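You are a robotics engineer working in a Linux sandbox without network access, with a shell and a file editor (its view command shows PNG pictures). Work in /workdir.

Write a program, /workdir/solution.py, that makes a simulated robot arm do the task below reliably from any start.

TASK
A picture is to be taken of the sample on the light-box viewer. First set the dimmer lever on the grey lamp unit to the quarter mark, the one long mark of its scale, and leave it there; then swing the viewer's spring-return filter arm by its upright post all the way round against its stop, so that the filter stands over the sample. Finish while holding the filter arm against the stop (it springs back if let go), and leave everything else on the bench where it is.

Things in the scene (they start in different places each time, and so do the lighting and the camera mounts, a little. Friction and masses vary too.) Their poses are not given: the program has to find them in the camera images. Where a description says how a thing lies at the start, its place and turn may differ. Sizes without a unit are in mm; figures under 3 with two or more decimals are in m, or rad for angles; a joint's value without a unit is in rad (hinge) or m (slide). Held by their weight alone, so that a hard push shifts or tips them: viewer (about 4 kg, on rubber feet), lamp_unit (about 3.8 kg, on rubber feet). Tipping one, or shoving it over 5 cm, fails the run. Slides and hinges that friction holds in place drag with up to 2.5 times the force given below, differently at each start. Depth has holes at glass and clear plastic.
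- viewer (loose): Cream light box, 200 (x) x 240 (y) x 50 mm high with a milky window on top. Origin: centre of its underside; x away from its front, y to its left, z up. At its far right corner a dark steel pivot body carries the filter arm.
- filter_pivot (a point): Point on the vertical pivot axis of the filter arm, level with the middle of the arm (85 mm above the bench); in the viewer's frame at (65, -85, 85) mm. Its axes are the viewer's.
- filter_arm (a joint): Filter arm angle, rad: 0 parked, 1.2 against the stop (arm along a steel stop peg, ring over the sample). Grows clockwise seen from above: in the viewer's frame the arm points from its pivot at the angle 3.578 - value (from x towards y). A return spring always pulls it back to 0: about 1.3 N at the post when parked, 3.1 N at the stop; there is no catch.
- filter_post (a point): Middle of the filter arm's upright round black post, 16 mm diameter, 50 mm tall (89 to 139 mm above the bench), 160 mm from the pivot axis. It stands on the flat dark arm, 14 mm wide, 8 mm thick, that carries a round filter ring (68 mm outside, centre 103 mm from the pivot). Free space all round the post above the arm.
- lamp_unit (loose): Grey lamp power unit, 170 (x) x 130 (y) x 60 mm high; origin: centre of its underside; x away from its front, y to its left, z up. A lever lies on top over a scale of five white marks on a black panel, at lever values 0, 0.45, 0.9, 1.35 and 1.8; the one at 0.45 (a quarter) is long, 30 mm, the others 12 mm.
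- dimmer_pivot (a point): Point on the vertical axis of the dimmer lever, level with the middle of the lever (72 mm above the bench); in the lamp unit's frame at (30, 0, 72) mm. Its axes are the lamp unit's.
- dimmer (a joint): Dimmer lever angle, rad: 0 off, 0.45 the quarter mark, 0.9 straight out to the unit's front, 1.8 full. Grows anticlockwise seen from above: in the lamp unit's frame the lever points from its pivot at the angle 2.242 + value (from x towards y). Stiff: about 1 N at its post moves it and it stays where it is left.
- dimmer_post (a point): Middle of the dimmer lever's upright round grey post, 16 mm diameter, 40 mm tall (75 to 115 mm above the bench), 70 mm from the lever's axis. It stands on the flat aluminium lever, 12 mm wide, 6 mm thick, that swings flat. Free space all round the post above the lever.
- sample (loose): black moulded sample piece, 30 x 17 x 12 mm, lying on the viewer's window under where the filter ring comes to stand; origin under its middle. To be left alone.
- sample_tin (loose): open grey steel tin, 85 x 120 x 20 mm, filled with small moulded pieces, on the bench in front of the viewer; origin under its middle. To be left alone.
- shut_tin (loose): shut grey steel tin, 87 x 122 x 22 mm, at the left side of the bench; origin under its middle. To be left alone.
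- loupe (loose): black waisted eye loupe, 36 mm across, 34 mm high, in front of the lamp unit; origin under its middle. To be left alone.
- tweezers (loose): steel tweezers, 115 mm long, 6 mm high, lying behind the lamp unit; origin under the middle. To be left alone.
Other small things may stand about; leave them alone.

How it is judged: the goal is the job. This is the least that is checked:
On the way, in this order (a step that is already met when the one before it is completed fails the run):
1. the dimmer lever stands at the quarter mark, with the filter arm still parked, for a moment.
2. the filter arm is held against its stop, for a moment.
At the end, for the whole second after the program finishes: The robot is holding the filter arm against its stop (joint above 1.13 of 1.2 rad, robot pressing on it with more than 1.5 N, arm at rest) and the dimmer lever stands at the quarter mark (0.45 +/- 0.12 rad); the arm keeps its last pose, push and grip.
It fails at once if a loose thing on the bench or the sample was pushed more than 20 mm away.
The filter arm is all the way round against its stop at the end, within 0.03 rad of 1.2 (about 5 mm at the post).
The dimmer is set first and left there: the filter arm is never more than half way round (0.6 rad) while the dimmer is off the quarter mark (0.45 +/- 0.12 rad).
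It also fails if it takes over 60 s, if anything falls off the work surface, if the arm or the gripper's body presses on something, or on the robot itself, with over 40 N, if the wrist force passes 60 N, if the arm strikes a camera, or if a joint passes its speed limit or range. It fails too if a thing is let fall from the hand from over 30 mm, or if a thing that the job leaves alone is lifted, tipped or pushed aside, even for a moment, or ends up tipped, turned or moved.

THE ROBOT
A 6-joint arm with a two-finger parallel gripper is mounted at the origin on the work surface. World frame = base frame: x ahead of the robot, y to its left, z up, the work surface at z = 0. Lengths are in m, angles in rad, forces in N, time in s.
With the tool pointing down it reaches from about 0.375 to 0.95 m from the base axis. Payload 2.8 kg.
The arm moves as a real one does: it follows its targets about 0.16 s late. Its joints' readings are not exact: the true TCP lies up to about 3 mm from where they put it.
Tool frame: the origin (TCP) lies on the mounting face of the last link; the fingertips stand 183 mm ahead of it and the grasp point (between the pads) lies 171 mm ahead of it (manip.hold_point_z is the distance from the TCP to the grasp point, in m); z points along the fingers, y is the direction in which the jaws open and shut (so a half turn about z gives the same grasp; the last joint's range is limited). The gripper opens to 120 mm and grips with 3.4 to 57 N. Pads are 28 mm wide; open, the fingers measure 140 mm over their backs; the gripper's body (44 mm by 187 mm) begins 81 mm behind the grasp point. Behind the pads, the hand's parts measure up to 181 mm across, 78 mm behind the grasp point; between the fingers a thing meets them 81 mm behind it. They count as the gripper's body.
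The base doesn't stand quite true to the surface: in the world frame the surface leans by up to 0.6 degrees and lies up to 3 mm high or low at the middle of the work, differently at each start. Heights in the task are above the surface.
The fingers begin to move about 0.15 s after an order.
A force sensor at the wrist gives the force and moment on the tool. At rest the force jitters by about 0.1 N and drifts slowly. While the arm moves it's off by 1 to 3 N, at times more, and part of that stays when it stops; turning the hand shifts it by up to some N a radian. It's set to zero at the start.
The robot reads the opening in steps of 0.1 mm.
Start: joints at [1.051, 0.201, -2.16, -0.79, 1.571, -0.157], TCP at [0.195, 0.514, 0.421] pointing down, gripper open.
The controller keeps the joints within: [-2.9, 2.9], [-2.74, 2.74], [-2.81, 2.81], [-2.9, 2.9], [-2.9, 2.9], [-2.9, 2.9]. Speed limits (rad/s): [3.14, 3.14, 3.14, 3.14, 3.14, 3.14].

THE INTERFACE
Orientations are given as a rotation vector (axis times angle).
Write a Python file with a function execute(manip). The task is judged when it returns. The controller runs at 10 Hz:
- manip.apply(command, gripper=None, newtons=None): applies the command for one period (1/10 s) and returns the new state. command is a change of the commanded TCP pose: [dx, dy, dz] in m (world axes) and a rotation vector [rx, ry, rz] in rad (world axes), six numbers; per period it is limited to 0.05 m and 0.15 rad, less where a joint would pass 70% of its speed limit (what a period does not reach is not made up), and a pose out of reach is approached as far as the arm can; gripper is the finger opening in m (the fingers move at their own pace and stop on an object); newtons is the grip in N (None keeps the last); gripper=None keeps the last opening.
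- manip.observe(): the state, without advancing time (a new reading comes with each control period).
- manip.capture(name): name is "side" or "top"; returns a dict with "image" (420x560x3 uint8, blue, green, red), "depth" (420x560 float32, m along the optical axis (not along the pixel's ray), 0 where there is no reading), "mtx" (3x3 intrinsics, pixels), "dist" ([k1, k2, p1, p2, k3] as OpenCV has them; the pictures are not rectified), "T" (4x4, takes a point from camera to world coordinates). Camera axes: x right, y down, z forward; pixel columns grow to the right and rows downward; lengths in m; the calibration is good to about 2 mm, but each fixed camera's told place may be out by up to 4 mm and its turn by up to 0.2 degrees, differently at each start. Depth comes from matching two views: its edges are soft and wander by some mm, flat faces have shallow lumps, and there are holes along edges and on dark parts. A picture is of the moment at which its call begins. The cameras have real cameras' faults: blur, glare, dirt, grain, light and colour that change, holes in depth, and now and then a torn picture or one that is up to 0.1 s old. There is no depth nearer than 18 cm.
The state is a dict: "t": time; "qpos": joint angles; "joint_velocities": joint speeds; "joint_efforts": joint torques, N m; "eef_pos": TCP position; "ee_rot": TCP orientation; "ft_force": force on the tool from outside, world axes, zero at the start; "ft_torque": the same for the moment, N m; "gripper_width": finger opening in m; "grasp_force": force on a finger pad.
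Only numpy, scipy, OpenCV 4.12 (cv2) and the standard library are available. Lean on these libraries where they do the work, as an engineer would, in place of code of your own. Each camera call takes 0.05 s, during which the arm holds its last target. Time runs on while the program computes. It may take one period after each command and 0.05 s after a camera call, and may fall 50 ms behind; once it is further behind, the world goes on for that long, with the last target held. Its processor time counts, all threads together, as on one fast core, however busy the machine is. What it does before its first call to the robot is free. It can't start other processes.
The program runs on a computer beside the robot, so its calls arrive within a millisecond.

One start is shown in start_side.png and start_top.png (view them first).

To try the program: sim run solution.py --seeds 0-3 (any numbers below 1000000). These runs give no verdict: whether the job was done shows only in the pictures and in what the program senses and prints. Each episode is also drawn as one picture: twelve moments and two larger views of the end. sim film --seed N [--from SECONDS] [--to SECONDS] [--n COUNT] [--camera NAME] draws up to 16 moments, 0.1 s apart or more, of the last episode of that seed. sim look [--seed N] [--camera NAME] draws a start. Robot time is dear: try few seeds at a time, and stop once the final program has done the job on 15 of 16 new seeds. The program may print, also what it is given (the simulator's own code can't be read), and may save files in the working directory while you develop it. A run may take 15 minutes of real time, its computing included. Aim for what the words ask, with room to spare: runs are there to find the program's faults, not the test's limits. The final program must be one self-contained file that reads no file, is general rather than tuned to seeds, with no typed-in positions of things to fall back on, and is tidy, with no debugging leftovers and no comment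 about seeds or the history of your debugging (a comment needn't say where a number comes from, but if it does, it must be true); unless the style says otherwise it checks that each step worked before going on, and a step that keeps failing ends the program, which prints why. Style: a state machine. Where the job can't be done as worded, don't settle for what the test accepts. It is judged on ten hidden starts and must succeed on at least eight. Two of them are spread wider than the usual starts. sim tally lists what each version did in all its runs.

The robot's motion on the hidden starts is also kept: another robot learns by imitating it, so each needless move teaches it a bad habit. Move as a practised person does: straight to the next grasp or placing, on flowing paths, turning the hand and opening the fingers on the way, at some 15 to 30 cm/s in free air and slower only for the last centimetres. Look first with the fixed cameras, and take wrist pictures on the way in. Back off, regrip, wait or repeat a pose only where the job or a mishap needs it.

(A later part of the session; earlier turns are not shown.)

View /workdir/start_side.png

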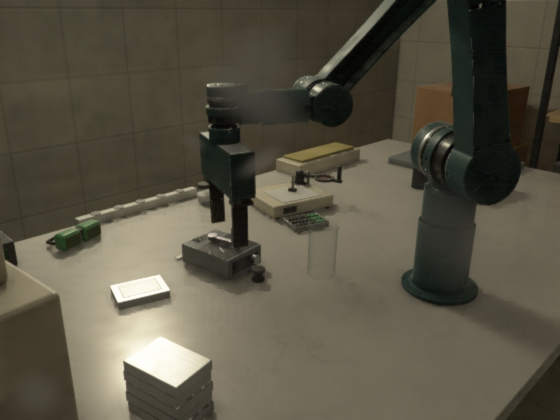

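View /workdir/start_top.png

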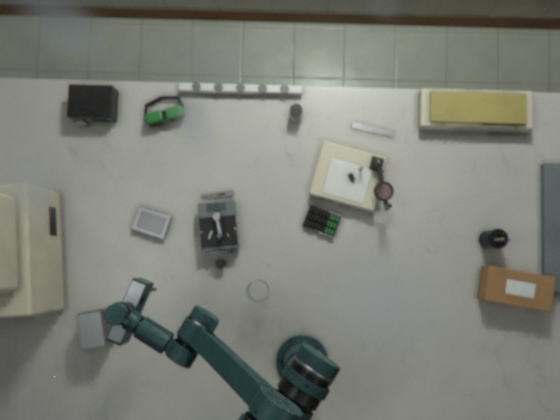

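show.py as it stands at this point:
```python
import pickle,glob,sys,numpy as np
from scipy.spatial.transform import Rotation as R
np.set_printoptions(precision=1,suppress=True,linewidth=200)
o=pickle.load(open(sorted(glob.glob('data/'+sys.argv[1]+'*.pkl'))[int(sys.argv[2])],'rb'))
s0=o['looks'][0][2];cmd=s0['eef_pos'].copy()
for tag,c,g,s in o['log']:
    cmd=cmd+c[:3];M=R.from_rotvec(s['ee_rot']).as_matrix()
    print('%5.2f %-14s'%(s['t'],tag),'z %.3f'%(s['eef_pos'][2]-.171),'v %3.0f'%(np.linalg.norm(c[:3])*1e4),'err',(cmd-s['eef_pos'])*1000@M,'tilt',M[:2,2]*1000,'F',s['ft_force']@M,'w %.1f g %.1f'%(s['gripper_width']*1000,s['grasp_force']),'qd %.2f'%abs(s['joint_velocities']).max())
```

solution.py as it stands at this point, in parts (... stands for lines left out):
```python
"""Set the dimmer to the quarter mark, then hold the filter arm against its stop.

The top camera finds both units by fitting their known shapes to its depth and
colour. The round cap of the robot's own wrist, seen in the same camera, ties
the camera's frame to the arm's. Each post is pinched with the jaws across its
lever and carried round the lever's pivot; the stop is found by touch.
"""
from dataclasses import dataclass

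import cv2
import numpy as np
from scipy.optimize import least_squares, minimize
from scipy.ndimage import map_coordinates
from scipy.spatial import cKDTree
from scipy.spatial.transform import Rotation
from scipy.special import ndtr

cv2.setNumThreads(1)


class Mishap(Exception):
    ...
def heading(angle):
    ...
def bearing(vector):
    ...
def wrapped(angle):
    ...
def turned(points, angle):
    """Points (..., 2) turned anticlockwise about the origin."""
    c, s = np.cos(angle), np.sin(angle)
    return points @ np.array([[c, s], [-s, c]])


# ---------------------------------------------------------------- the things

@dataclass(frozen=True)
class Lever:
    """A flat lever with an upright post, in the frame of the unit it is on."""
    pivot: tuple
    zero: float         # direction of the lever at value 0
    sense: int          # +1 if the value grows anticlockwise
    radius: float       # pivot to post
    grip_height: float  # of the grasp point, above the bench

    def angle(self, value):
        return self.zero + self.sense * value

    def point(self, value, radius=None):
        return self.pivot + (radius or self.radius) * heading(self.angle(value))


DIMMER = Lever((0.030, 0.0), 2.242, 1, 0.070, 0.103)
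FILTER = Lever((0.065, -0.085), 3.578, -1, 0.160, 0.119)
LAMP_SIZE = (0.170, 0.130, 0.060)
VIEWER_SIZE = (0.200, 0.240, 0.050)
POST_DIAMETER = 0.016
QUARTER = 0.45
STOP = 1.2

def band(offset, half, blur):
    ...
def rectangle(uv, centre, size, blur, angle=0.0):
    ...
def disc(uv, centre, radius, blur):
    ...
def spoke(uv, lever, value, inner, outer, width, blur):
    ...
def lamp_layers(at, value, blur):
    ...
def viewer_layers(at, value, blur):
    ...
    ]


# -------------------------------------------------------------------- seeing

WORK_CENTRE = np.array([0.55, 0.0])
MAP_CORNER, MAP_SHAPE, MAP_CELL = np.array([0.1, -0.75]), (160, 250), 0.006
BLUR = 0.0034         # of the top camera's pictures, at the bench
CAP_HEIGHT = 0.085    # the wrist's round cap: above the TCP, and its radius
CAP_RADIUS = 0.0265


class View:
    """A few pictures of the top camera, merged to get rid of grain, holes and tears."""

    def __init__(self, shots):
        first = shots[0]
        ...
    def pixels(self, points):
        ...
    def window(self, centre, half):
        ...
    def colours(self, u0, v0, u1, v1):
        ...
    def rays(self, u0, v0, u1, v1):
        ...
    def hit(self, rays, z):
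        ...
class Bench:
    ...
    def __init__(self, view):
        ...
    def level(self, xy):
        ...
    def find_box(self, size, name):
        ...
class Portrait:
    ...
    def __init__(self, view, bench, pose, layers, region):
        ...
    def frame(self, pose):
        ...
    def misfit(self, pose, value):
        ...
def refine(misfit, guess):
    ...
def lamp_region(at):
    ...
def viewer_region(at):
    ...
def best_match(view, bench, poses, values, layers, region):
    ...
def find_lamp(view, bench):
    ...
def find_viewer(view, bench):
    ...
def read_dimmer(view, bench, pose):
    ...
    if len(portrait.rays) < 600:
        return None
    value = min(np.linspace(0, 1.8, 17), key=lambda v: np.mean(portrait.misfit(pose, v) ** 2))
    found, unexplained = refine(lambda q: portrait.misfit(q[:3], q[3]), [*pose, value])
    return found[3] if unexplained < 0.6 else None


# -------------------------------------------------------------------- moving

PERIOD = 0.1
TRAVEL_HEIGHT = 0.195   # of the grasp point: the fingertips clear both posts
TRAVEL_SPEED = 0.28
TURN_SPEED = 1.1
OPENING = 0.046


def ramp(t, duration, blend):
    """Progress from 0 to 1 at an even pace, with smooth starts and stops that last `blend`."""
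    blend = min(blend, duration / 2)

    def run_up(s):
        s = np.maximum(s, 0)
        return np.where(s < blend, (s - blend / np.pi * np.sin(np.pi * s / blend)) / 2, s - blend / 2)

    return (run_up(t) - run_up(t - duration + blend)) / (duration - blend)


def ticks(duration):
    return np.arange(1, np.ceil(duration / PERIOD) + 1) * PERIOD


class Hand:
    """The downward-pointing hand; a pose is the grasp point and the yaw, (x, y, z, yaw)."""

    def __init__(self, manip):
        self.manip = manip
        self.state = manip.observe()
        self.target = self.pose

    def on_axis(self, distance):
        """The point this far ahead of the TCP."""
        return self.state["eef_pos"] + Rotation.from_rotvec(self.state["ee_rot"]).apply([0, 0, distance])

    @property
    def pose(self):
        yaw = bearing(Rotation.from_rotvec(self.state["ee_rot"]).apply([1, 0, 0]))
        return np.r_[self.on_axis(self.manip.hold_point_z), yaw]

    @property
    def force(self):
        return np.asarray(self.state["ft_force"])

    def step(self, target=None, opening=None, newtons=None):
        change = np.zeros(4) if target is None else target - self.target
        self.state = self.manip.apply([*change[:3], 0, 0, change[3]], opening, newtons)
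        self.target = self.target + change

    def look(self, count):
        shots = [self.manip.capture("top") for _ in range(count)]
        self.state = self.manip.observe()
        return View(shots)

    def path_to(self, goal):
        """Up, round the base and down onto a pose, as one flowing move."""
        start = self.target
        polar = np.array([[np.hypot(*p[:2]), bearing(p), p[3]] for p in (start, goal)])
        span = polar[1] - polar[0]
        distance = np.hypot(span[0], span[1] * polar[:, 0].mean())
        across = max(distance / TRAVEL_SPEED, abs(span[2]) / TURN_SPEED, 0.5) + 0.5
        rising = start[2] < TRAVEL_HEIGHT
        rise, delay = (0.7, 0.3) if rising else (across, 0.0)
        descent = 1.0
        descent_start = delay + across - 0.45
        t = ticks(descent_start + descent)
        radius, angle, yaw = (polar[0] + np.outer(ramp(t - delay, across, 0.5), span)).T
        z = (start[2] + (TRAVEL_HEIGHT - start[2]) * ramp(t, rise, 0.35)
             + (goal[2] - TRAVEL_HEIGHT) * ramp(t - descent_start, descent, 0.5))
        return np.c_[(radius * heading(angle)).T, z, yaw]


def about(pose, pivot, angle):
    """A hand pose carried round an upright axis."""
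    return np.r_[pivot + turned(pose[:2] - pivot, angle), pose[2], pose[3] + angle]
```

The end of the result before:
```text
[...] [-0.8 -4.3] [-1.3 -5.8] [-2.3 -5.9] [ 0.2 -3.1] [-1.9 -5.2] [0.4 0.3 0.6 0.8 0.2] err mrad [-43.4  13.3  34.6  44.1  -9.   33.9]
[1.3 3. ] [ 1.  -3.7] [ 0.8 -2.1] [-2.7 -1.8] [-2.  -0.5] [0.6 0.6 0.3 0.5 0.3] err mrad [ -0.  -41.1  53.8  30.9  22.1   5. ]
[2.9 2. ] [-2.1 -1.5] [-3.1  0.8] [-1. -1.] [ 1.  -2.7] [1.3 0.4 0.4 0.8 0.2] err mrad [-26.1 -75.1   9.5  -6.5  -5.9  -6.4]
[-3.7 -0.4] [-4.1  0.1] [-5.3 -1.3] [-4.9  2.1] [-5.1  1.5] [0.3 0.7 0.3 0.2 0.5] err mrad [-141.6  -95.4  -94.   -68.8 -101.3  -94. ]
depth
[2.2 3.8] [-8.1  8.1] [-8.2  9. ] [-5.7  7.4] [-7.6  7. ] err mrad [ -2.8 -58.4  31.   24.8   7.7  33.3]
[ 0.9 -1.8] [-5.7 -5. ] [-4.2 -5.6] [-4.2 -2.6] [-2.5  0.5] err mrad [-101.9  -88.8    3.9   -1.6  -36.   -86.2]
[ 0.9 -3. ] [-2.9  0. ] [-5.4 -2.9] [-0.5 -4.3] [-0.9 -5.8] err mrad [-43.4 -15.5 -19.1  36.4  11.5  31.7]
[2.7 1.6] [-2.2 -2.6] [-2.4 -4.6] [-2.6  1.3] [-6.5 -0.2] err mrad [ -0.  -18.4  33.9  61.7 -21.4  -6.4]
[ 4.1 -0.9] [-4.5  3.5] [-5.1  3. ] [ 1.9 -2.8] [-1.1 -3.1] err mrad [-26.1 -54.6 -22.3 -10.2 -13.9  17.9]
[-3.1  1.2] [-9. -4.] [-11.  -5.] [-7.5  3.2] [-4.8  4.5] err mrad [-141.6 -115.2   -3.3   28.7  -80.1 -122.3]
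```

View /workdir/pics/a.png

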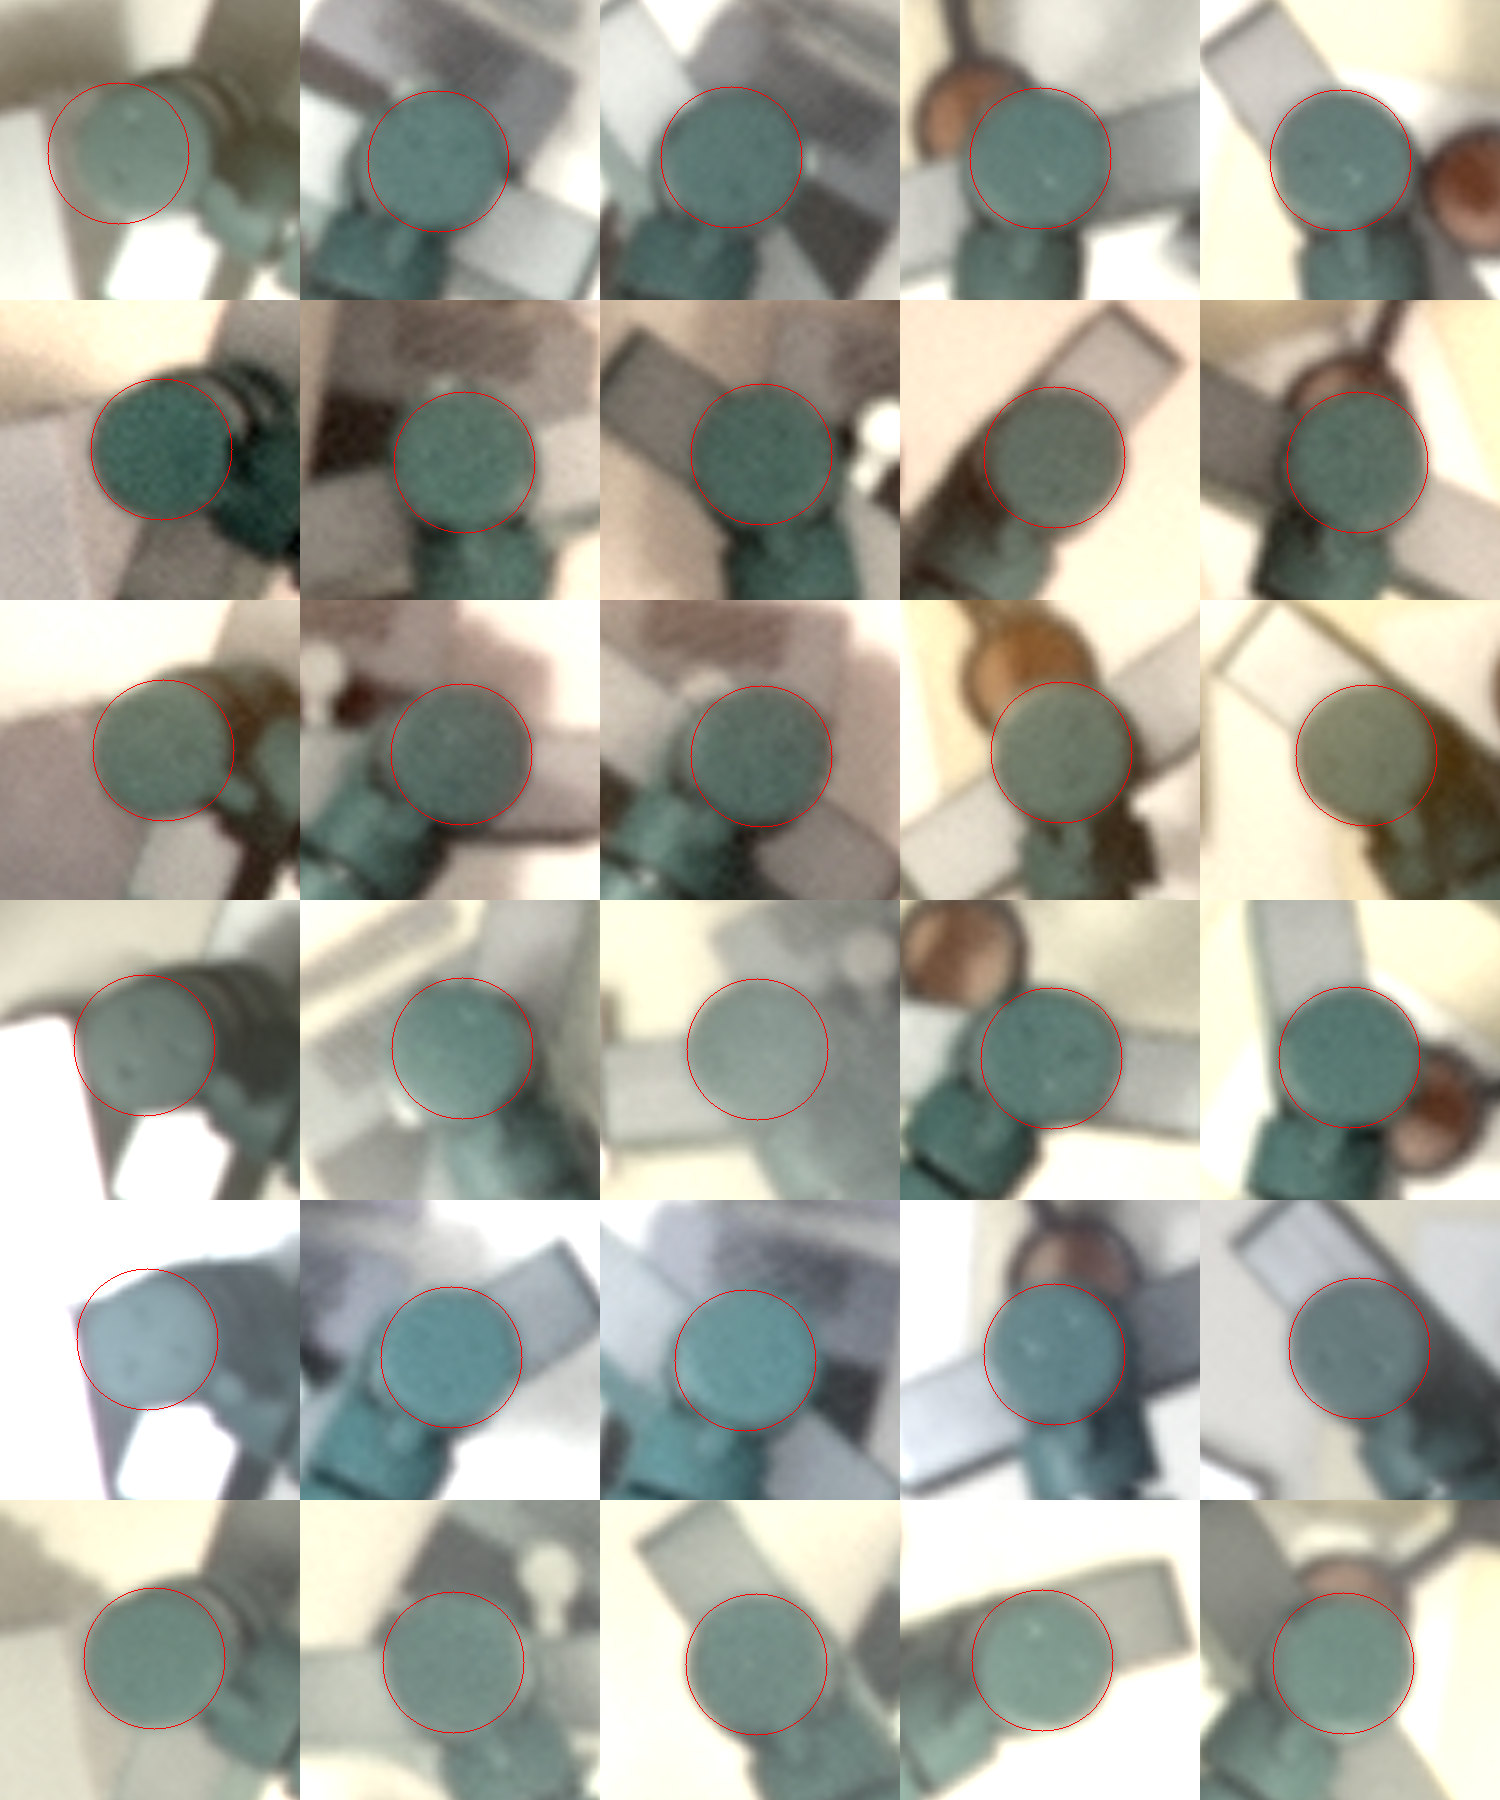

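```bash
cd /workdir; cp solution.py old1.py; python3 - <<'E'
s=open('solution.py').read()
s=s[:s.index('# -------------------------------------------------------------------- moving')]
s=s.replace(s[:s.index('from dataclasses')],'''"""Set the dimmer to the quarter mark, then hold the filter arm against its stop.

The top camera finds both units by fitting their known shapes to its depth and
colour. Its calibration is too coarse to set the dimmer by, so the dimmer's post
is pinched with the jaws along the lever: closing leaves the lever where it was
seen, and the circle that the hand is then led along shows where the pivot really
is. The filter's post is pinched with the jaws across its arm, and the stop is
found by force.
"""
''')
s=s.replace('''from scipy.optimize import least_squares, minimize
from scipy.ndimage import map_coordinates
''','from scipy.optimize import least_squares\n')
s=s.replace('''CAP_HEIGHT = 0.085    # the wrist's round cap: above the TCP, and its radius
CAP_RADIUS = 0.0265
''','').replace("BLUR = 0.0034         #","BLUR = 0.0034  #")
s=s.replace('''    grip_height: float  # of the grasp point, above the bench
''','''    grip_height: float  # of the grasp point, above the bench
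    grip_turn: float    # from the lever's direction to the tool's x axis
''').replace('0.070, 0.103)','0.070, 0.100, np.pi / 2)').replace('0.160, 0.119)','0.160, 0.116, 0.0)')
s+='''# -------------------------------------------------------------------- moving

PERIOD = 0.1
LAG = 0.6               # share of an ordered move that is still to come a period later
TRAVEL_HEIGHT = 0.195   # of the grasp point: the fingertips clear both posts
TRAVEL_SPEED = 0.28
TURN_SPEED = 1.3
LAST_JOINT_LIMIT = 2.7
OPENING = 0.050
LIGHT_GRIP, FIRM_GRIP = 4.0, 10.0
BUMP_FORCE = 12.0


def ramp(t, duration, blend):
    """Progress from 0 to 1 at an even pace, with a smooth start and stop that each last `blend`."""
    blend = min(blend, duration / 2)

    def run_up(s):
        s = np.maximum(s, 0)
        return np.where(s < blend, (s - blend / np.pi * np.sin(np.pi * s / blend)) / 2, s - blend / 2)

    return (run_up(t) - run_up(t - duration + blend)) / (duration - blend)


def ticks(duration):
    return np.arange(1, np.ceil(duration / PERIOD) + 1) * PERIOD


def about(pose, pivot, angle):
    """A hand pose carried round an upright axis."""
    return np.r_[pivot + turned(pose[:2] - pivot, angle), pose[2], pose[3] + angle]


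class Hand:
    """The downward-pointing hand; a pose is its grasp point and its yaw, (x, y, z, yaw)."""

    def __init__(self, manip):
        self.manip = manip
        self.state = manip.observe()
        self.target = np.r_[self.state["eef_pos"] - np.array([0, 0, manip.hold_point_z]), self.pose[3]]

    @property
    def pose(self):
        axes = Rotation.from_rotvec(self.state["ee_rot"]).as_matrix()
        return np.r_[self.state["eef_pos"] + self.manip.hold_point_z * axes[:, 2], bearing(axes[:, 0])]

    @property
    def force(self):
        return np.asarray(self.state["ft_force"])

    @property
    def width(self):
        return self.state["gripper_width"]

    @property
    def holds_post(self):
        return abs(self.width - POST_DIAMETER) < 0.001

    def step(self, target=None, opening=None, newtons=None):
        change = np.zeros(4) if target is None else target - self.target
        self.state = self.manip.apply([*change[:3], 0, 0, change[3]], opening, newtons)
        self.target = self.target + change

    def look(self, count):
        return View([self.manip.capture("top") for _ in range(count)])

    def nearest_yaw(self, yaw, xy, end_xy, sweep):
        """Of the yaws that give the same grasp, the nearest that the last joint can also sweep on from."""
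        def last_joint(place, turn):
            return self.state["qpos"][5] + bearing(place) - bearing(self.target) - (turn - self.target[3])

        options = self.target[3] + wrapped(yaw - self.target[3]) + np.pi * np.arange(-2, 3)
        usable = [y for y in options
                  if max(abs(last_joint(xy, y)), abs(last_joint(end_xy, y + sweep))) < LAST_JOINT_LIMIT]
        return min(usable, key=lambda y: abs(y - self.target[3]))

    def travel(self, goal):
        """Up, round the base and down to a pose in one flowing move, the jaws opening on the way."""
        start = self.target
        polar = np.array([[np.hypot(*p[:2]), bearing(p), p[3]] for p in (start, goal)])
        span = polar[1] - polar[0]
        distance = np.hypot(span[0], span[1] * polar[:, 0].mean())
        across = max(distance / TRAVEL_SPEED, abs(span[2]) / TURN_SPEED, 0.5) + 0.5
        rise, delay = (0.7, 0.3) if start[2] < TRAVEL_HEIGHT else (across, 0.0)
        descent, descent_start = 0.9, delay + across - 0.4
        t = ticks(descent_start + descent)
        radius, angle, yaw = (polar[0] + np.outer(ramp(t - delay, across, 0.5), span)).T
        z = (start[2] + (TRAVEL_HEIGHT - start[2]) * ramp(t, rise, 0.35)
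             + (goal[2] - TRAVEL_HEIGHT) * ramp(t - descent_start, descent, 0.45))
        free = self.force[2]
        for now, pose in zip(t, np.c_[(radius * heading(angle)).T, z, yaw]):
            self.step(pose, OPENING)
            if now < descent_start:
                free += (self.force[2] - free) / 3
            elif self.force[2] - free > BUMP_FORCE:
                self.step(np.r_[pose[:2], self.pose[2] + 0.005, pose[3]])
                raise Mishap("the fingers came down on something")

    def release(self):
        """Open the jaws, and return once they are off the post."""
        for _ in range(6):
            self.step(opening=OPENING)
            if self.width > POST_DIAMETER + 0.003:
                return


# ------------------------------------------------------------------- the job

class PinchedPost:
    """The dimmer's post, pinched along its lever, as a gauge of the camera's error.

    The jaws keep the post centred along the lever and friction keeps it in place
    across it, so every pose of the hand must put the post on the lever's circle.
    """

    def __init__(self, pivot, angle, grasp, offset):
        self.seen_pivot, self.first_angle = pivot, angle
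        self.poses = [grasp]
        self.prior = self.offset = offset
        self.update(grasp)

    @property
    def pivot(self):
        return self.seen_pivot + self.offset

    def arms(self, offset):
        """From the pivot to the post at each of the hand's poses, if the camera's error is `offset`."""
        poses, pivot = np.array(self.poses), self.seen_pivot + offset
        across = heading(poses[:, 3]).T
        seat = (pivot + DIMMER.radius * heading(self.first_angle) - poses[0, :2]) @ across[0]
        return poses[:, :2] + seat * across - pivot

    def update(self, pose):
        self.poses.append(pose)

        def misfit(offset):
            off_circle = np.linalg.norm(self.arms(offset), axis=1) - DIMMER.radius
            return np.r_[off_circle / 0.0007, (offset - self.prior) / 0.005]

        self.offset = least_squares(misfit, self.offset, x_scale=0.001, max_nfev=4).x

    @property
    def turn(self):
        """How far the lever has turned since it was gripped."""
        return wrapped(bearing(self.arms(self.offset)[-1]) - self.first_angle)

    def carry(self, grasp, turn):
        """The hand pose that turns the lever this far without straining it."""
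        along = heading(self.first_angle)
        strain = DIMMER.radius - (grasp[:2] - self.pivot) @ along
        return about(grasp + np.r_[strain * along, 0, 0], self.pivot, turn)


class Job:
    """The state machine: each state is a method that returns the next, or raises Mishap."""

    TRIES = 3
    DIMMER_TOLERANCE = 0.07

    def __init__(self, manip):
        self.hand = Hand(manip)
        self.lookout = self.hand.target  # a pose from which the arm hides neither unit
        self.offset = np.zeros(2)        # added to what the camera sees, gives the arm's frame
        self.bench = self.lamp = self.viewer = self.dimmer = None
        self.swing_grasp, self.swung = None, 0.0
        self.free_push = 0.0

    def run(self):
        state, failures = self.survey, Counter()
        while state:
            try:
                state = state()
            except Mishap as mishap:
                name = state.__name__
                failures[name] += 1
                print(f"{name}: {mishap}")
                if failures[name] == self.TRIES:
                    self.park_filter()
                    print(f"Giving up: {name} failed {self.TRIES} times.")
                    return
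                state = {"survey": self.survey, "check_dimmer": self.reach_dimmer}.get(name, self.withdraw)
        print("Done: the dimmer is at the quarter mark and the filter arm is held against its stop.")

    def place(self, unit, point):
        """A point of a unit, in the arm's frame."""
        return unit[:2] + turned(np.asarray(point), unit[2]) + self.offset

    def reach_post(self, unit, lever, value, goal):
        post, end = (self.place(unit, lever.point(v)) for v in (value, goal))
        yaw = self.hand.nearest_yaw(unit[2] + lever.angle(value) + lever.grip_turn,
                                    post, end, lever.sense * (goal - value))
        self.hand.travel(np.r_[post, self.bench.level(post) + lever.grip_height, yaw])

    def survey(self):
        view = self.hand.look(5)
        self.bench = Bench(view)
        self.lamp, self.dimmer = find_lamp(view, self.bench)
        self.viewer = find_viewer(view, self.bench)
        return self.reach_dimmer if abs(self.dimmer - QUARTER) > self.DIMMER_TOLERANCE else self.reach_filter

    def reach_dimmer(self):
        self.reach_post(self.lamp, DIMMER, self.dimmer, QUARTER)
        return self.grip_dimmer

    def grip_dimmer(self):
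        """Close lightly, giving way along the lever until both pads touch."""
        hand = self.hand
        along = heading(self.lamp[2] + DIMMER.angle(self.dimmer))
        hand.step(opening=0.0, newtons=LIGHT_GRIP)
        free, target = hand.force[:2] @ along, hand.target
        for _ in range(15):
            hand.step(target)
            if hand.holds_post:
                hand.step(newtons=FIRM_GRIP)
                return self.turn_dimmer
            if hand.width < POST_DIAMETER:
                break
            push = hand.force[:2] @ along - free
            if abs(push) > LIGHT_GRIP / 2:
                centre = hand.pose[:2] + np.sign(push) * along * (hand.width - POST_DIAMETER) / 2
                target = hand.target + np.r_[along * ((centre - hand.target[:2]) @ along), 0, 0]
        raise Mishap(f"the jaws closed to {hand.width * 1000:.1f} mm, not on the post")

    def turn_dimmer(self):
        hand, grasp = self.hand, self.hand.target
        post = PinchedPost(self.place(self.lamp, DIMMER.pivot) - self.offset,
                           self.lamp[2] + DIMMER.angle(self.dimmer), hand.pose, self.offset)
        goal = QUARTER - self.dimmer
        ordered = pending = rate = 0.0
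        for _ in range(45):
            limit = min(abs(rate) + 0.035, TURN_SPEED * PERIOD)
            rate = np.clip(0.45 * (goal - post.turn - pending), -limit, limit)
            ordered, pending = ordered + rate, (pending + rate) * LAG
            hand.step(post.carry(grasp, ordered))
            if hand.width < POST_DIAMETER - 0.001:
                raise Mishap("the post slipped out of the jaws")
            post.update(hand.pose)
            if abs(ordered - post.turn) > 0.4:
                break
            if abs(goal - post.turn) < 0.015:
                self.offset = post.offset
                hand.release()
                return self.reach_filter
        raise Mishap("the lever does not follow the hand to the mark")

    def reach_filter(self):
        self.reach_post(self.viewer, FILTER, 0.0, STOP)
        return self.check_dimmer

    def check_dimmer(self):
        """Read the lever while the arm settles round the filter's post."""
        value = read_dimmer(self.hand.look(3), self.bench, self.lamp)
        if value is None:
            print("check_dimmer: the lever is hidden from the camera; going by what the hand felt")
        elif abs(value - QUARTER) > self.DIMMER_TOLERANCE:
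            self.dimmer = value
            raise Mishap(f"the lever stands at {value:.2f}")
        return self.grip_filter

    def grip_filter(self):
        self.hand.step(opening=0.0, newtons=1.5 * LIGHT_GRIP)
        for _ in range(8):
            self.hand.step()
            if self.hand.width < POST_DIAMETER - 0.001:
                break
            if self.hand.holds_post or self.hand.state["grasp_force"] > LIGHT_GRIP / 2:
                self.swing_grasp, self.swung = self.hand.target, 0.0
                return self.swing_filter
        raise Mishap(f"the jaws closed to {self.hand.width * 1000:.1f} mm, not on the post")

    def move_filter(self, value):
        """Order the held filter arm to a value; returns the force that resists it, bias included."""
        self.swung = value
        self.hand.step(about(self.swing_grasp, self.place(self.viewer, FILTER.pivot), -value))
        return self.hand.force[:2] @ heading(self.viewer[2] + FILTER.angle(value) + np.pi / 2)

    def swing_filter(self):
        """Briskly most of the way round, then gently until the force rises at the stop."""
        hand, creep, rate = self.hand, 0.008, 0.0
        start, pushes = hand.force, []
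        while self.swung < STOP + 0.12:
            braking = np.sqrt(2 * 0.014 * max(STOP - 0.04 - self.swung, 0))
            rate = max(min(rate + 0.025, 0.11, 0.8 * braking), creep)
            push = self.move_filter(self.swung + rate)
            if hand.width < POST_DIAMETER - 0.001:
                raise Mishap("the post slipped out of the jaws")
            if self.swung < STOP - 0.08:
                if np.linalg.norm((hand.force - start)[:2]) > 2 * BUMP_FORCE:
                    raise Mishap("the arm is blocked before its stop")
                continue
            pushes.append(push)
            self.free_push = np.median(pushes[:4])
            if push - self.free_push > 3.0:
                return self.hold_filter
        raise Mishap("no stop was felt")

    def hold_filter(self):
        """Settle on a steady, moderate press against the stop."""
        for _ in range(6):
            press = [self.move_filter(self.swung) - self.free_push for _ in range(3)][-1]
            if self.hand.width < POST_DIAMETER - 0.001:
                raise Mishap("the post slipped out of the jaws")
            if 3.5 < press < 9.0:
                return None
            self.swung += np.clip(0.0025 * (6.0 - press), -0.015, 0.015)
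        raise Mishap("the arm does not bear steadily on its stop")

    def park_filter(self):
        """If the filter arm is held, lead it back so that it does not snap."""
        if self.swung and self.hand.holds_post:
            for share in (1 - ramp(ticks(1.6), 1.6, 0.5)) * self.swung:
                self.move_filter(share)
        self.swung = 0.0

    def withdraw(self):
        """After a mishap: let go and clear the camera's view, to start afresh."""
        self.park_filter()
        self.hand.release()
        self.hand.travel(self.lookout)
        return self.survey


def execute(manip):
    Job(manip).run()
'''
s=s.replace('from dataclasses','from collections import Counter\nfrom dataclasses')
open('solution.py','w').write(s)
E
cat > dbg.py <<'E'
import sys,pickle,time,inspect
sys.path.insert(0,'/workdir')
import solution as S
import numpy as np
np.set_printoptions(precision=1,suppress=True,linewidth=200)
class Rec:
    def __init__(s,m): s.m=m;s.hold_point_z=m.hold_point_z;s.log=[];s.shots=[];s.job=None
    def tag(s):
        f=sys._getframe();n=[]
        while f.f_code.co_name not in('run','execute'): n.append(f.f_code.co_name);f=f.f_back
        return n[-1]
    def observe(s): return s.m.observe()
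    def capture(s,n):
        c=s.m.capture(n);s.shots.append((s.tag(),c));return c
    def apply(s,c,g=None,n=None):
        r=s.m.apply(c,g,n);s.log.append((s.tag(),np.array(c),g,r));return r
def execute(m0,prep=None):
    m=Rec(m0);s0=m.observe();j=S.Job(m)
    if prep: prep(j)
    j.run();T=m0.observe()['t']
    for _ in range(10): r=m0.apply([0]*6)
    m.log.append(('after',np.zeros(6),None,r))
    sh=[m0.capture('top') for _ in range(4)];v=S.View(sh)
    chk=[c for t,c in m.shots if t=='check_dimmer'][-3:]
    rd=lambda v:S.read_dimmer(v,j.bench,j.lamp)
    d1,d2=rd(S.View(chk)),rd(v)
    j.hand.state=r
    press=j.hand.force[:2]@S.heading(j.viewer[2]+S.FILTER.angle(j.swung)+np.pi/2)-j.free_push
    p=S.Portrait(v,j.bench,j.viewer,S.viewer_layers,lambda at:(abs(at(.05))<(.11,.13)).all(1))
    q,u=S.refine(lambda q:p.misfit(q[:3],q[3]),[*j.viewer,1.2])
    print('RES T %.1f dimmer %.2f -> %s %s offset %s ordered %.3f press %.1f filter seen %.3f viewer moved %s w %.1f'%(T,j.dimmer,d1 and round(d1,3),d2 and round(d2,3),j.offset*1000,j.swung,press,q[3],(q[:3]-j.viewer)*1000,r['gripper_width']*1000),'lamp',np.round(j.lamp,2).tolist(),'viewer',np.round(j.viewer,2).tolist())
    pickle.dump(dict(log=m.log,looks=[(0,0,s0)],shots=m.shots,end=sh,lamp=j.lamp,viewer=j.viewer,dimmer=j.dimmer,offset=j.offset),open('data/r%d.pkl'%time.time_ns(),'wb'))
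E
sim run dbg.py --seeds 11 ; python3 show.py r -1 | tail -n +12
```

```text
seed 11: ran (16.54 s, 0.74 s of it while the program computed)
  peaks (forces smoothed over 0.04 s; joint_speed as a share of its limit): {'wrist_N': 23.96, 'joint_speed': 0.44}
  printed:
    Done: the dimmer is at the quarter mark and the filter arm is held against its stop.
    RES T 13.7 dimmer 1.46 -> 0.509 0.509 offset [8.2 1.7] ordered 1.244 press 8.7 filter seen 1.206 viewer moved [ -5.9   4.8 -10.4] w 15.9 lamp [0.56, 0.34, -0.51] viewer [0.45, -0.23, -0.16]
seed 11 drawn, picture: /workdir/pics/film_19_11.png
1 run
 1.86 reach_dimmer   z 0.222 v 286 err [-23.4  39.4  10.9] tilt [-0.3 -0.2] F [-0.2 -0.2 -0.3] w 50.1 g 0.0 qd 0.77
 1.96 reach_dimmer   z 0.219 v 288 err [-26.7  37.8  10.8] tilt [-0.5 -0.3] F [0.7 0.8 0.8] w 50.1 g 0.0 qd 0.78
 2.06 reach_dimmer   z 0.216 v 289 err [-29.8  35.8  10.9] tilt [-0.4 -0.3] F [-0.1  0.3 -0.4] w 50.1 g 0.0 qd 0.78
 2.16 reach_dimmer   z 0.212 v 266 err [-31.1  31.9  10.9] tilt [-0.5 -0.4] F [-0.5  1.2  0.1] w 50.1 g 0.0 qd 0.75
 2.26 reach_dimmer   z 0.209 v 204 err [-27.8  24.6  13. ] tilt [-0.1 -0.3] F [-0.4  0.4 -0. ] w 50.1 g 0.0 qd 0.66
 2.36 reach_dimmer   z 0.204 v 150 err [-20.2  15.6  18.9] tilt [ 1. -0.] F [-1.4  1.6 -0.6] w 50.1 g 0.0 qd 0.49
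 2.46 reach_dimmer   z 0.196 v 165 err [-11.4   7.3  27.1] tilt [2.2 0.5] F [-1.4  1.2 -1. ] w 50.1 g 0.0 qd 0.30
 2.56 reach_dimmer   z 0.185 v 203 err [-6.1  0.4 36.2] tilt [6.6 2.6] F [-0.6  1.  -1.3] w 50.1 g 0.0 qd 0.42
 2.66 reach_dimmer   z 0.169 v 206 err [-4.5 -3.3 41. ] tilt [10.6  4.5] F [-0.5  1.6 -1.6] w 50.1 g 0.0 qd 0.49
 2.76 reach_dimmer   z 0.149 v 163 err [-3.7 -3.5 36.6] tilt [7.1 3.1] F [-0.4  1.2  0. ] w 50.1 g 0.0 qd 0.48
 2.86 reach_dimmer   z 0.130 v  93 err [-3.5 -3.6 27.7] tilt [5.4 2.4] F [-0.7  1.   0. ] w 50.1 g 0.0 qd 0.38
 2.96 reach_dimmer   z 0.117 v  30 err [-3.3 -3.4 17.7] tilt [4.3 1.9] F [-0.6  0.7 -0.1] w 50.1 g 0.0 qd 0.25
 3.06 reach_dimmer   z 0.110 v   2 err [-3.  -2.8 10.3] tilt [3.5 1.5] F [-0.   0.9  0.1] w 50.1 g 0.0 qd 0.12
 3.16 grip_dimmer    z 0.107 v   0 err [-2.7 -2.3  7.2] tilt [2.9 1.3] F [-0.2  0.4 -0.1] w 50.1 g 0.0 qd 0.05
 3.26 grip_dimmer    z 0.106 v   0 err [-2.5 -2.   6.1] tilt [2.8 1.2] F [-0.2  0.8  0.1] w 43.8 g 0.0 qd 0.02
 3.36 grip_dimmer    z 0.105 v   0 err [-2.2 -2.5  5.8] tilt [4.5 0.2] F [1.9 9.  7.4] w 25.5 g 4.0 qd 0.04
 3.46 grip_dimmer    z 0.105 v  80 err [-1.8  5.2  5.6] tilt [5.4 0.1] F [1.  8.9 3.2] w 24.6 g 4.0 qd 0.03
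 3.56 grip_dimmer    z 0.105 v   1 err [-1.3  2.7  5.6] tilt [7.3 1.7] F [1.6 8.5 1.9] w 18.9 g 4.0 qd 0.09
 3.66 grip_dimmer    z 0.105 v   0 err [-1.2  1.   5.4] tilt [7.3 2. ] F [-1.1  0.1 -4.9] w 15.8 g 4.0 qd 0.06
 3.76 grip_dimmer    z 0.105 v   0 err [-1.5  0.6  5.3] tilt [5.1 1.9] F [-2.  -4.1 -9.7] w 15.6 g 10.0 qd 0.01
 3.86 turn_dimmer    z 0.105 v  26 err [ 0.9 -0.4  5.2] tilt [4.6 1.9] F [ -2.3  -5.2 -10.7] w 15.6 g 10.0 qd 0.05
 3.96 turn_dimmer    z 0.105 v  51 err [5.3 0.7 5.3] tilt [3.5 3.8] F [ -0.4  -6.9 -11.8] w 15.6 g 10.0 qd 0.43
 4.06 turn_dimmer    z 0.104 v  74 err [10.3  0.5  5. ] tilt [0.8 5.5] F [ -2.4 -14.1 -17.5] w 15.6 g 10.0 qd 0.77
 4.16 turn_dimmer    z 0.104 v  91 err [13.3  0.9  5. ] tilt [-0.9  7.8] F [ -3.4 -15.3 -17.2] w 15.6 g 10.0 qd 1.10
 4.26 turn_dimmer    z 0.104 v  91 err [14.1  0.9  5. ] tilt [-1.8  9.9] F [ -1.8 -15.2 -15.9] w 15.8 g 10.0 qd 1.30
 4.36 turn_dimmer    z 0.104 v  90 err [14.1  0.6  5.1] tilt [-2.  11.3] F [ -1.8 -12.4 -14.7] w 15.8 g 10.0 qd 1.36
 4.46 turn_dimmer    z 0.105 v  90 err [13.9  0.4  5.1] tilt [-1.7 11.9] F [ -2.3 -13.  -13.9] w 15.6 g 10.0 qd 1.38
 4.56 turn_dimmer    z 0.105 v  90 err [13.8  0.2  5.2] tilt [-1.2 11.9] F [ -3.6 -11.6 -11.4] w 15.6 g 10.0 qd 1.37
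 4.66 turn_dimmer    z 0.105 v  52 err [10.  -0.5  5.2] tilt [-0.5 11.8] F [ -3.  -10.1 -10.8] w 15.6 g 10.0 qd 1.16
 4.76 turn_dimmer    z 0.105 v  21 err [ 5.3 -1.   5.2] tilt [ 0.3 11.5] F [-2.3 -9.2 -9.2] w 15.6 g 10.0 qd 0.76
 4.86 turn_dimmer    z 0.105 v   5 err [ 1.8 -1.2  5.2] tilt [ 0.8 11.1] F [-2.4 -7.7 -9.6] w 15.6 g 10.0 qd 0.40
 4.96 turn_dimmer    z 0.105 v   0 err [ 0.1 -1.2  5.2] tilt [ 1.  10.9] F [-2.3 -6.8 -8.6] w 15.6 g 10.0 qd 0.17
 5.06 turn_dimmer    z 0.105 v   1 err [-0.4 -1.3  5.2] tilt [ 1.  10.7] F [-2.5 -7.1 -8.9] w 15.6 g 10.0 qd 0.06
 5.16 turn_dimmer    z 0.105 v   4 err [-0.4 -1.3  5.2] tilt [ 1.1 10.7] F [-2.2 -7.1 -8.6] w 15.6 g 10.0 qd 0.05
 5.26 turn_dimmer    z 0.105 v   5 err [-0.2 -1.3  5.2] tilt [ 1.  10.7] F [-2.4 -6.8 -8.8] w 15.6 g 10.0 qd 0.06
 5.36 turn_dimmer    z 0.105 v   5 err [-0.2 -1.3  5.2] tilt [ 1.1 10.7] F [-2.4 -7.  -8.3] w 15.6 g 10.0 qd 0.06
 5.46 turn_dimmer    z 0.105 v   3 err [-0.3 -1.3  5.2] tilt [ 1.1 10.6] F [-2.5 -6.9 -8.3] w 15.6 g 10.0 qd 0.06
 5.56 turn_dimmer    z 0.105 v   2 err [-0.4 -1.3  5.2] tilt [ 1.2 10.6] F [-2.3 -6.8 -8.6] w 15.6 g 10.0 qd 0.05
 5.66 turn_dimmer    z 0.105 v   0 err [-0.7 -1.3  5.2] tilt [ 1.1 10.6] F [-2.1 -6.8 -8.4] w 15.6 g 10.0 qd 0.03
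 5.76 turn_dimmer    z 0.104 v   0 err [-0.6 -2.3  4.3] tilt [2.3 3.2] F [-0.7  1.4 -0.7] w 21.9 g 0.0 qd 0.07
 5.86 reach_filter   z 0.102 v  18 err [ 0.  -2.   0.4] tilt [-3.8  0.6] F [-0.8 -0.7 -0.2] w 44.0 g 0.0 qd 0.03
 5.96 reach_filter   z 0.102 v 107 err [-1.  -1.7 -9.7] tilt [-3.9 -0.9] F [-0.1  0.1 -0.7] w 49.3 g 0.0 qd 0.11
 6.06 reach_filter   z 0.105 v 219 err [ -0.6  -0.5 -29.2] tilt [-13.8  -6. ] F [-0.7 -0.8  1.9] w 49.9 g 0.0 qd 0.29
 6.16 reach_filter   z 0.123 v 269 err [ -2.    1.  -37.3] tilt [-8.5 -3.2] F [ 0.2  0.2 -0.2] w 49.9 g 0.0 qd 0.43
 6.26 reach_filter   z 0.147 v 229 err [ -3.5   7.4 -35.6] tilt [-5.9 -2. ] F [-0.2 -0.1  0.3] w 50.1 g 0.0 qd 0.52
 6.36 reach_filter   z 0.171 v 190 err [ -6.1  22.  -22.6] tilt [-2.5  0.7] F [-0.8 -1.4 -0.9] w 50.1 g 0.0 qd 0.41
 6.46 reach_filter   z 0.188 v 248 err [-9.7 35.7 -7.7] tilt [0.3 1.8] F [-1.4 -1.6  0.5] w 50.1 g 0.0 qd 0.26
 6.56 reach_filter   z 0.197 v 301 err [-14.9  44.1   1.7] tilt [4.4 2.7] F [ 0.1 -1.  -0.8] w 50.1 g 0.0 qd 0.39
 6.66 reach_filter   z 0.201 v 308 err [-18.2  47.2   5.3] tilt [6.3 3. ] F [-0.1 -1.8 -0. ] w 50.1 g 0.0 qd 0.44
 6.76 reach_filter   z 0.199 v 306 err [-19.6  47.7   4.2] tilt [0.1 0.3] F [ 0.9 -1.4 -0.1] w 50.1 g 0.0 qd 0.47
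 6.86 reach_filter   z 0.198 v 304 err [-21.   47.    3.3] tilt [-5.2 -1.3] F [ 0.2 -1.1 -0.1] w 50.1 g 0.0 qd 0.47
 6.96 reach_filter   z 0.199 v 301 err [-22.5  46.1   3.5] tilt [-4.9 -1. ] F [ 1.2  0.6 -0.4] w 50.1 g 0.0 qd 0.47
 7.06 reach_filter   z 0.199 v 299 err [-24.1  45.    3.6] tilt [-4.8 -0.8] F [-0.7 -0.8 -0. ] w 50.1 g 0.0 qd 0.48
 7.16 reach_filter   z 0.199 v 297 err [-25.5  43.8   3.7] tilt [-4.8 -0.5] F [-1.2 -1.8 -0.4] w 50.1 g 0.0 qd 0.48
 7.26 reach_filter   z 0.199 v 294 err [-26.8  42.6   3.8] tilt [-4.6 -0.3] F [ 0.4 -1.1 -0.3] w 50.1 g 0.0 qd 0.48
 7.36 reach_filter   z 0.199 v 292 err [-28.1  41.3   3.8] tilt [-4.6 -0.1] F [-0.2 -1.3  1.4] w 50.1 g 0.0 qd 0.48
 7.46 reach_filter   z 0.199 v 290 err [-29.4  40.1   3.9] tilt [-4.4  0.2] F [-0.8 -0.4  0. ] w 50.1 g 0.0 qd 0.48
 7.56 reach_filter   z 0.199 v 287 err [-30.6  38.7   3.9] tilt [-4.3  0.4] F [-0.9 -0.9 -0. ] w 50.1 g 0.0 qd 0.48
 7.66 reach_filter   z 0.199 v 285 err [-31.7  37.4   4. ] tilt [-4.2  0.6] F [-0.1 -1.8 -0.7] w 50.1 g 0.0 qd 0.48
 7.76 reach_filter   z 0.199 v 283 err [-32.7  36.    4.1] tilt [-4.   0.7] F [-1.  -0.6 -1.5] w 50.1 g 0.0 qd 0.48
 7.86 reach_filter   z 0.199 v 280 err [-33.7  34.5   4.2] tilt [-3.9  0.9] F [-0.7 -0.1 -0.4] w 50.1 g 0.0 qd 0.48
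 7.96 reach_filter   z 0.199 v 278 err [-34.7  33.1   4.2] tilt [-3.7  1.1] F [-0.4 -2.3  0.2] w 50.1 g 0.0 qd 0.48
 8.06 reach_filter   z 0.199 v 275 err [-35.5  31.6   4.3] tilt [-3.5  1.2] F [-0.8  0.4 -0.3] w 50.1 g 0.0 qd 0.48
 8.16 reach_filter   z 0.200 v 273 err [-36.3  30.1   4.3] tilt [-3.4  1.4] F [ 0.8 -0.2  0.2] w 50.1 g 0.0 qd 0.48
 8.26 reach_filter   z 0.200 v 271 err [-37.1  28.6   4.4] tilt [-3.1  1.4] F [-0.6 -0.5 -0.1] w 50.1 g 0.0 qd 0.48
 8.36 reach_filter   z 0.200 v 268 err [-37.8  27.    4.5] tilt [-2.9  1.5] F [-1.5  0.3 -0. ] w 50.1 g 0.0 qd 0.48
 8.46 reach_filter   z 0.200 v 266 err [-38.4  25.5   4.6] tilt [-2.7  1.6] F [-0.5 -0.7  0.1] w 50.1 g 0.0 qd 0.48
 8.56 reach_filter   z 0.200 v 264 err [-38.9  23.9   4.6] tilt [-2.6  1.7] F [-0.7  0.2 -0.4] w 50.1 g 0.0 qd 0.48
 8.66 reach_filter   z 0.200 v 261 err [-39.3  22.4   4.6] tilt [-2.5  1.9] F [ 0.  -0.8 -1.4] w 50.1 g 0.0 qd 0.48
 8.76 reach_filter   z 0.200 v 259 err [-39.8  20.8   4.7] tilt [-2.3  1.8] F [-0.9 -1.1 -0.4] w 50.1 g 0.0 qd 0.48
 8.86 reach_filter   z 0.200 v 257 err [-40.1  19.2   4.8] tilt [-2.   1.8] F [ 0.   0.3 -1.4] w 50.1 g 0.0 qd 0.48
 8.96 reach_filter   z 0.200 v 254 err [-40.4  17.6   4.8] tilt [-1.8  1.9] F [-1.9 -0.5 -0.1] w 50.1 g 0.0 qd 0.48
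 9.06 reach_filter   z 0.200 v 252 err [-40.6  16.    4.9] tilt [-1.7  1.8] F [-1.2 -0.4 -0.6] w 50.1 g 0.0 qd 0.48
 9.16 reach_filter   z 0.200 v 245 err [-40.3  14.3   4.9] tilt [-1.5  1.8] F [-1.   0.3  0.1] w 50.1 g 0.0 qd 0.48
 9.26 reach_filter   z 0.200 v 205 err [-36.8  11.7   5.3] tilt [-1.5  1.7] F [-1.2 -0.5 -0.1] w 50.1 g 0.0 qd 0.46
 9.36 reach_filter   z 0.200 v 140 err [-29.    8.3   8.8] tilt [-1.   1.1] F [-1.5 -0.9  0.4] w 50.1 g 0.0 qd 0.38
 9.46 reach_filter   z 0.198 v 111 err [-19.    4.8  16.2] tilt [ 0.1 -0.4] F [-1.  -0.6  0.3] w 50.1 g 0.0 qd 0.27
 9.56 reach_filter   z 0.195 v 147 err [-10.3   2.   28.1] tilt [ 6.7 -9.5] F [-1.1  0.2 -1.6] w 50.1 g 0.0 qd 0.37
 9.66 reach_filter   z 0.183 v 172 err [-5.5  1.  32.8] tilt [ 5.1 -6.9] F [-0.3 -0.5 -0.2] w 50.1 g 0.0 qd 0.49
 9.76 reach_filter   z 0.168 v 159 err [-4.   0.2 33.4] tilt [ 4.7 -6.4] F [-1.  -1.4 -0.2] w 50.1 g 0.0 qd 0.54
 9.86 reach_filter   z 0.151 v 112 err [-3.5  0.  28.4] tilt [ 3.4 -4.7] F [-1.3 -0.9 -1. ] w 50.1 g 0.0 qd 0.49
 9.96 reach_filter   z 0.138 v  53 err [-3.4  0.1 20.2] tilt [ 2.4 -3.2] F [-0.7 -1.1 -0.4] w 50.1 g 0.0 qd 0.36
10.06 reach_filter   z 0.129 v  11 err [-3.3  0.2 12.8] tilt [ 2.4 -3. ] F [-0.4 -0.4 -0.7] w 50.1 g 0.0 qd 0.23
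10.16 reach_filter   z 0.125 v   0 err [-2.8  0.7  8.2] tilt [ 2.  -2.5] F [-0.6 -0.9 -0.7] w 50.1 g 0.0 qd 0.10
10.41 grip_filter    z 0.122 v   0 err [-2.   1.3  5.2] tilt [ 1.3 -1.5] F [-0.6 -0.9 -0.1] w 50.1 g 0.0 qd 0.01
10.51 grip_filter    z 0.121 v   0 err [-1.9  1.4  4.8] tilt [ 0.9 -1. ] F [-0.2 -1.  -0.4] w 43.8 g 0.0 qd 0.01
10.61 grip_filter    z 0.121 v   0 err [-1.8  1.3  4.6] tilt [ 0.3 -1.3] F [-0.3  0.3  0.8] w 19.1 g 0.6 qd 0.01
10.71 grip_filter    z 0.121 v   0 err [-1.7  1.3  4.6] tilt [ 0.4 -1.5] F [-0.3  0.3  0.3] w 15.8 g 6.0 qd 0.01
10.81 swing_filter   z 0.121 v  40 err [-1.6 -2.6  4.6] tilt [ 0.8 -1.7] F [-0.1  1.   0.2] w 15.8 g 6.0 qd 0.03
10.91 swing_filter   z 0.121 v  80 err [-1.  -8.6  4.3] tilt [ 3.2 -1.6] F [ 1.8  0.2 -4.7] w 15.8 g 6.0 qd 0.31
11.01 swing_filter   z 0.121 v 120 err [  0.1 -16.2   4. ] tilt [ 6.9 -2.1] F [ 4.6  1.1 -9.3] w 15.8 g 6.0 qd 0.56
11.11 swing_filter   z 0.121 v 160 err [  0.5 -22.8   3.9] tilt [ 7.5 -2.2] F [ 4.8  0.9 -8.7] w 15.8 g 6.0 qd 0.86
11.21 swing_filter   z 0.121 v 176 err [  0.6 -26.8   3.9] tilt [ 7.3 -2. ] F [ 6.1  1.6 -8.3] w 15.8 g 6.0 qd 1.11
11.31 swing_filter   z 0.121 v 176 err [  0.3 -28.2   3.9] tilt [ 7.3 -1.7] F [ 7.3  1.4 -5.9] w 15.8 g 6.0 qd 1.27
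11.41 swing_filter   z 0.121 v 176 err [ -0.2 -28.6   3.9] tilt [ 7.4 -1.2] F [ 7.7  1.2 -3.6] w 15.8 g 6.0 qd 1.36
11.51 swing_filter   z 0.120 v 163 err [ -0.7 -27.5   3.9] tilt [ 6.4 -1.6] F [ 8.6  0.8 -1.8] w 15.8 g 6.0 qd 1.37
11.61 swing_filter   z 0.120 v 148 err [ -1.1 -25.6   3.9] tilt [ 5.4 -2.1] F [ 9.4  1.3 -0.1] w 15.8 g 6.0 qd 1.32
11.71 swing_filter   z 0.120 v 133 err [ -1.5 -23.5   3.9] tilt [ 4.3 -2.9] F [9.9 1.2 0.4] w 15.8 g 6.0 qd 1.23
11.81 swing_filter   z 0.120 v 118 err [ -1.8 -21.2   3.8] tilt [ 3.4 -3.6] F [ 9.8  1.4 -0.3] w 15.8 g 6.0 qd 1.13
11.91 swing_filter   z 0.120 v 102 err [ -2.1 -18.8   3.8] tilt [ 2.6 -4.5] F [8.9 2.8 0.9] w 15.8 g 6.0 qd 1.00
12.01 swing_filter   z 0.120 v  87 err [ -1.3 -16.4   3.8] tilt [ 1.5 -5.9] F [8.7 1.4 0.1] w 15.8 g 6.0 qd 0.86
12.11 swing_filter   z 0.120 v  71 err [  0.1 -14.2   3.8] tilt [ 0.5 -6.8] F [ 7.8  1.8 -0.2] w 15.8 g 6.0 qd 0.74
12.21 swing_filter   z 0.121 v  55 err [  0.5 -11.9   4. ] tilt [ 0.  -7.8] F [7.9 2.  5.6] w 15.8 g 6.0 qd 0.61
12.31 swing_filter   z 0.121 v  38 err [ 0.8 -9.5  4. ] tilt [-1.1 -7.6] F [7.8 2.6 6.9] w 15.8 g 6.0 qd 0.47
12.41 swing_filter   z 0.121 v  19 err [ 1.  -6.8  4.1] tilt [-1.9 -7.5] F [6.4 1.8 7.7] w 15.8 g 6.0 qd 0.32
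12.51 swing_filter   z 0.121 v  13 err [ 1.2 -5.2  4.1] tilt [-2.4 -7.4] F [6.1 2.9 9.1] w 15.8 g 6.0 qd 0.20
12.61 swing_filter   z 0.121 v  13 err [ 1.3 -4.6  4.2] tilt [-2.6 -7.4] F [6.5 2.4 9.4] w 15.8 g 6.0 qd 0.14
12.71 swing_filter   z 0.121 v  13 err [ 1.3 -4.4  4.2] tilt [-2.4 -7.5] F [5.4 2.3 7.5] w 15.8 g 6.0 qd 0.12
12.81 swing_filter   z 0.121 v  13 err [ 1.2 -4.4  4.2] tilt [-2.3 -7.5] F [5.1 2.4 6.5] w 15.8 g 6.0 qd 0.11
12.91 swing_filter   z 0.121 v  13 err [ 1.2 -4.4  4.2] tilt [-2.4 -7.5] F [4.5 2.8 6.4] w 15.8 g 6.0 qd 0.11
13.01 swing_filter   z 0.121 v  13 err [ 1.2 -4.5  4.2] tilt [-2.3 -7.6] F [4.7 2.5 6.2] w 15.8 g 6.0 qd 0.11
13.11 swing_filter   z 0.121 v  13 err [ 1.1 -4.5  4.2] tilt [-2.3 -7.7] F [4.8 2.5 5.7] w 15.8 g 6.0 qd 0.11
13.21 swing_filter   z 0.121 v  13 err [ 1.1 -4.5  4.2] tilt [-2.4 -7.8] F [4.9 2.6 6. ] w 15.8 g 6.0 qd 0.11
13.31 swing_filter   z 0.121 v  13 err [ 1.2 -4.8  4.1] tilt [-4.2 -9.7] F [3.7 4.5 3.9] w 15.8 g 6.0 qd 0.10
13.41 swing_filter   z 0.121 v  13 err [ 1.2 -5.3  4. ] tilt [ -6.3 -12. ] F [2.7 6.9 2.4] w 15.8 g 6.0 qd 0.11
13.51 hold_filter    z 0.121 v   0 err [ 1.1 -4.5  4. ] tilt [ -8.3 -14.1] F [1.7 9.4 0.6] w 15.9 g 6.0 qd 0.07
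13.61 hold_filter    z 0.121 v   0 err [ 1.1 -4.2  3.9] tilt [ -9.3 -15. ] F [ 1.4 10.3  0.2] w 15.9 g 6.0 qd 0.03
13.71 hold_filter    z 0.121 v   0 err [ 1.1 -4.1  3.9] tilt [ -9.5 -15.4] F [ 1.6 10.4  0. ] w 15.9 g 6.0 qd 0.01
14.71 after          z 0.121 v   0 err [ 1.1 -4.   3.9] tilt [ -9.6 -15.4] F [ 1.5 10.7 -0. ] w 15.9 g 6.0 qd 0.00
```

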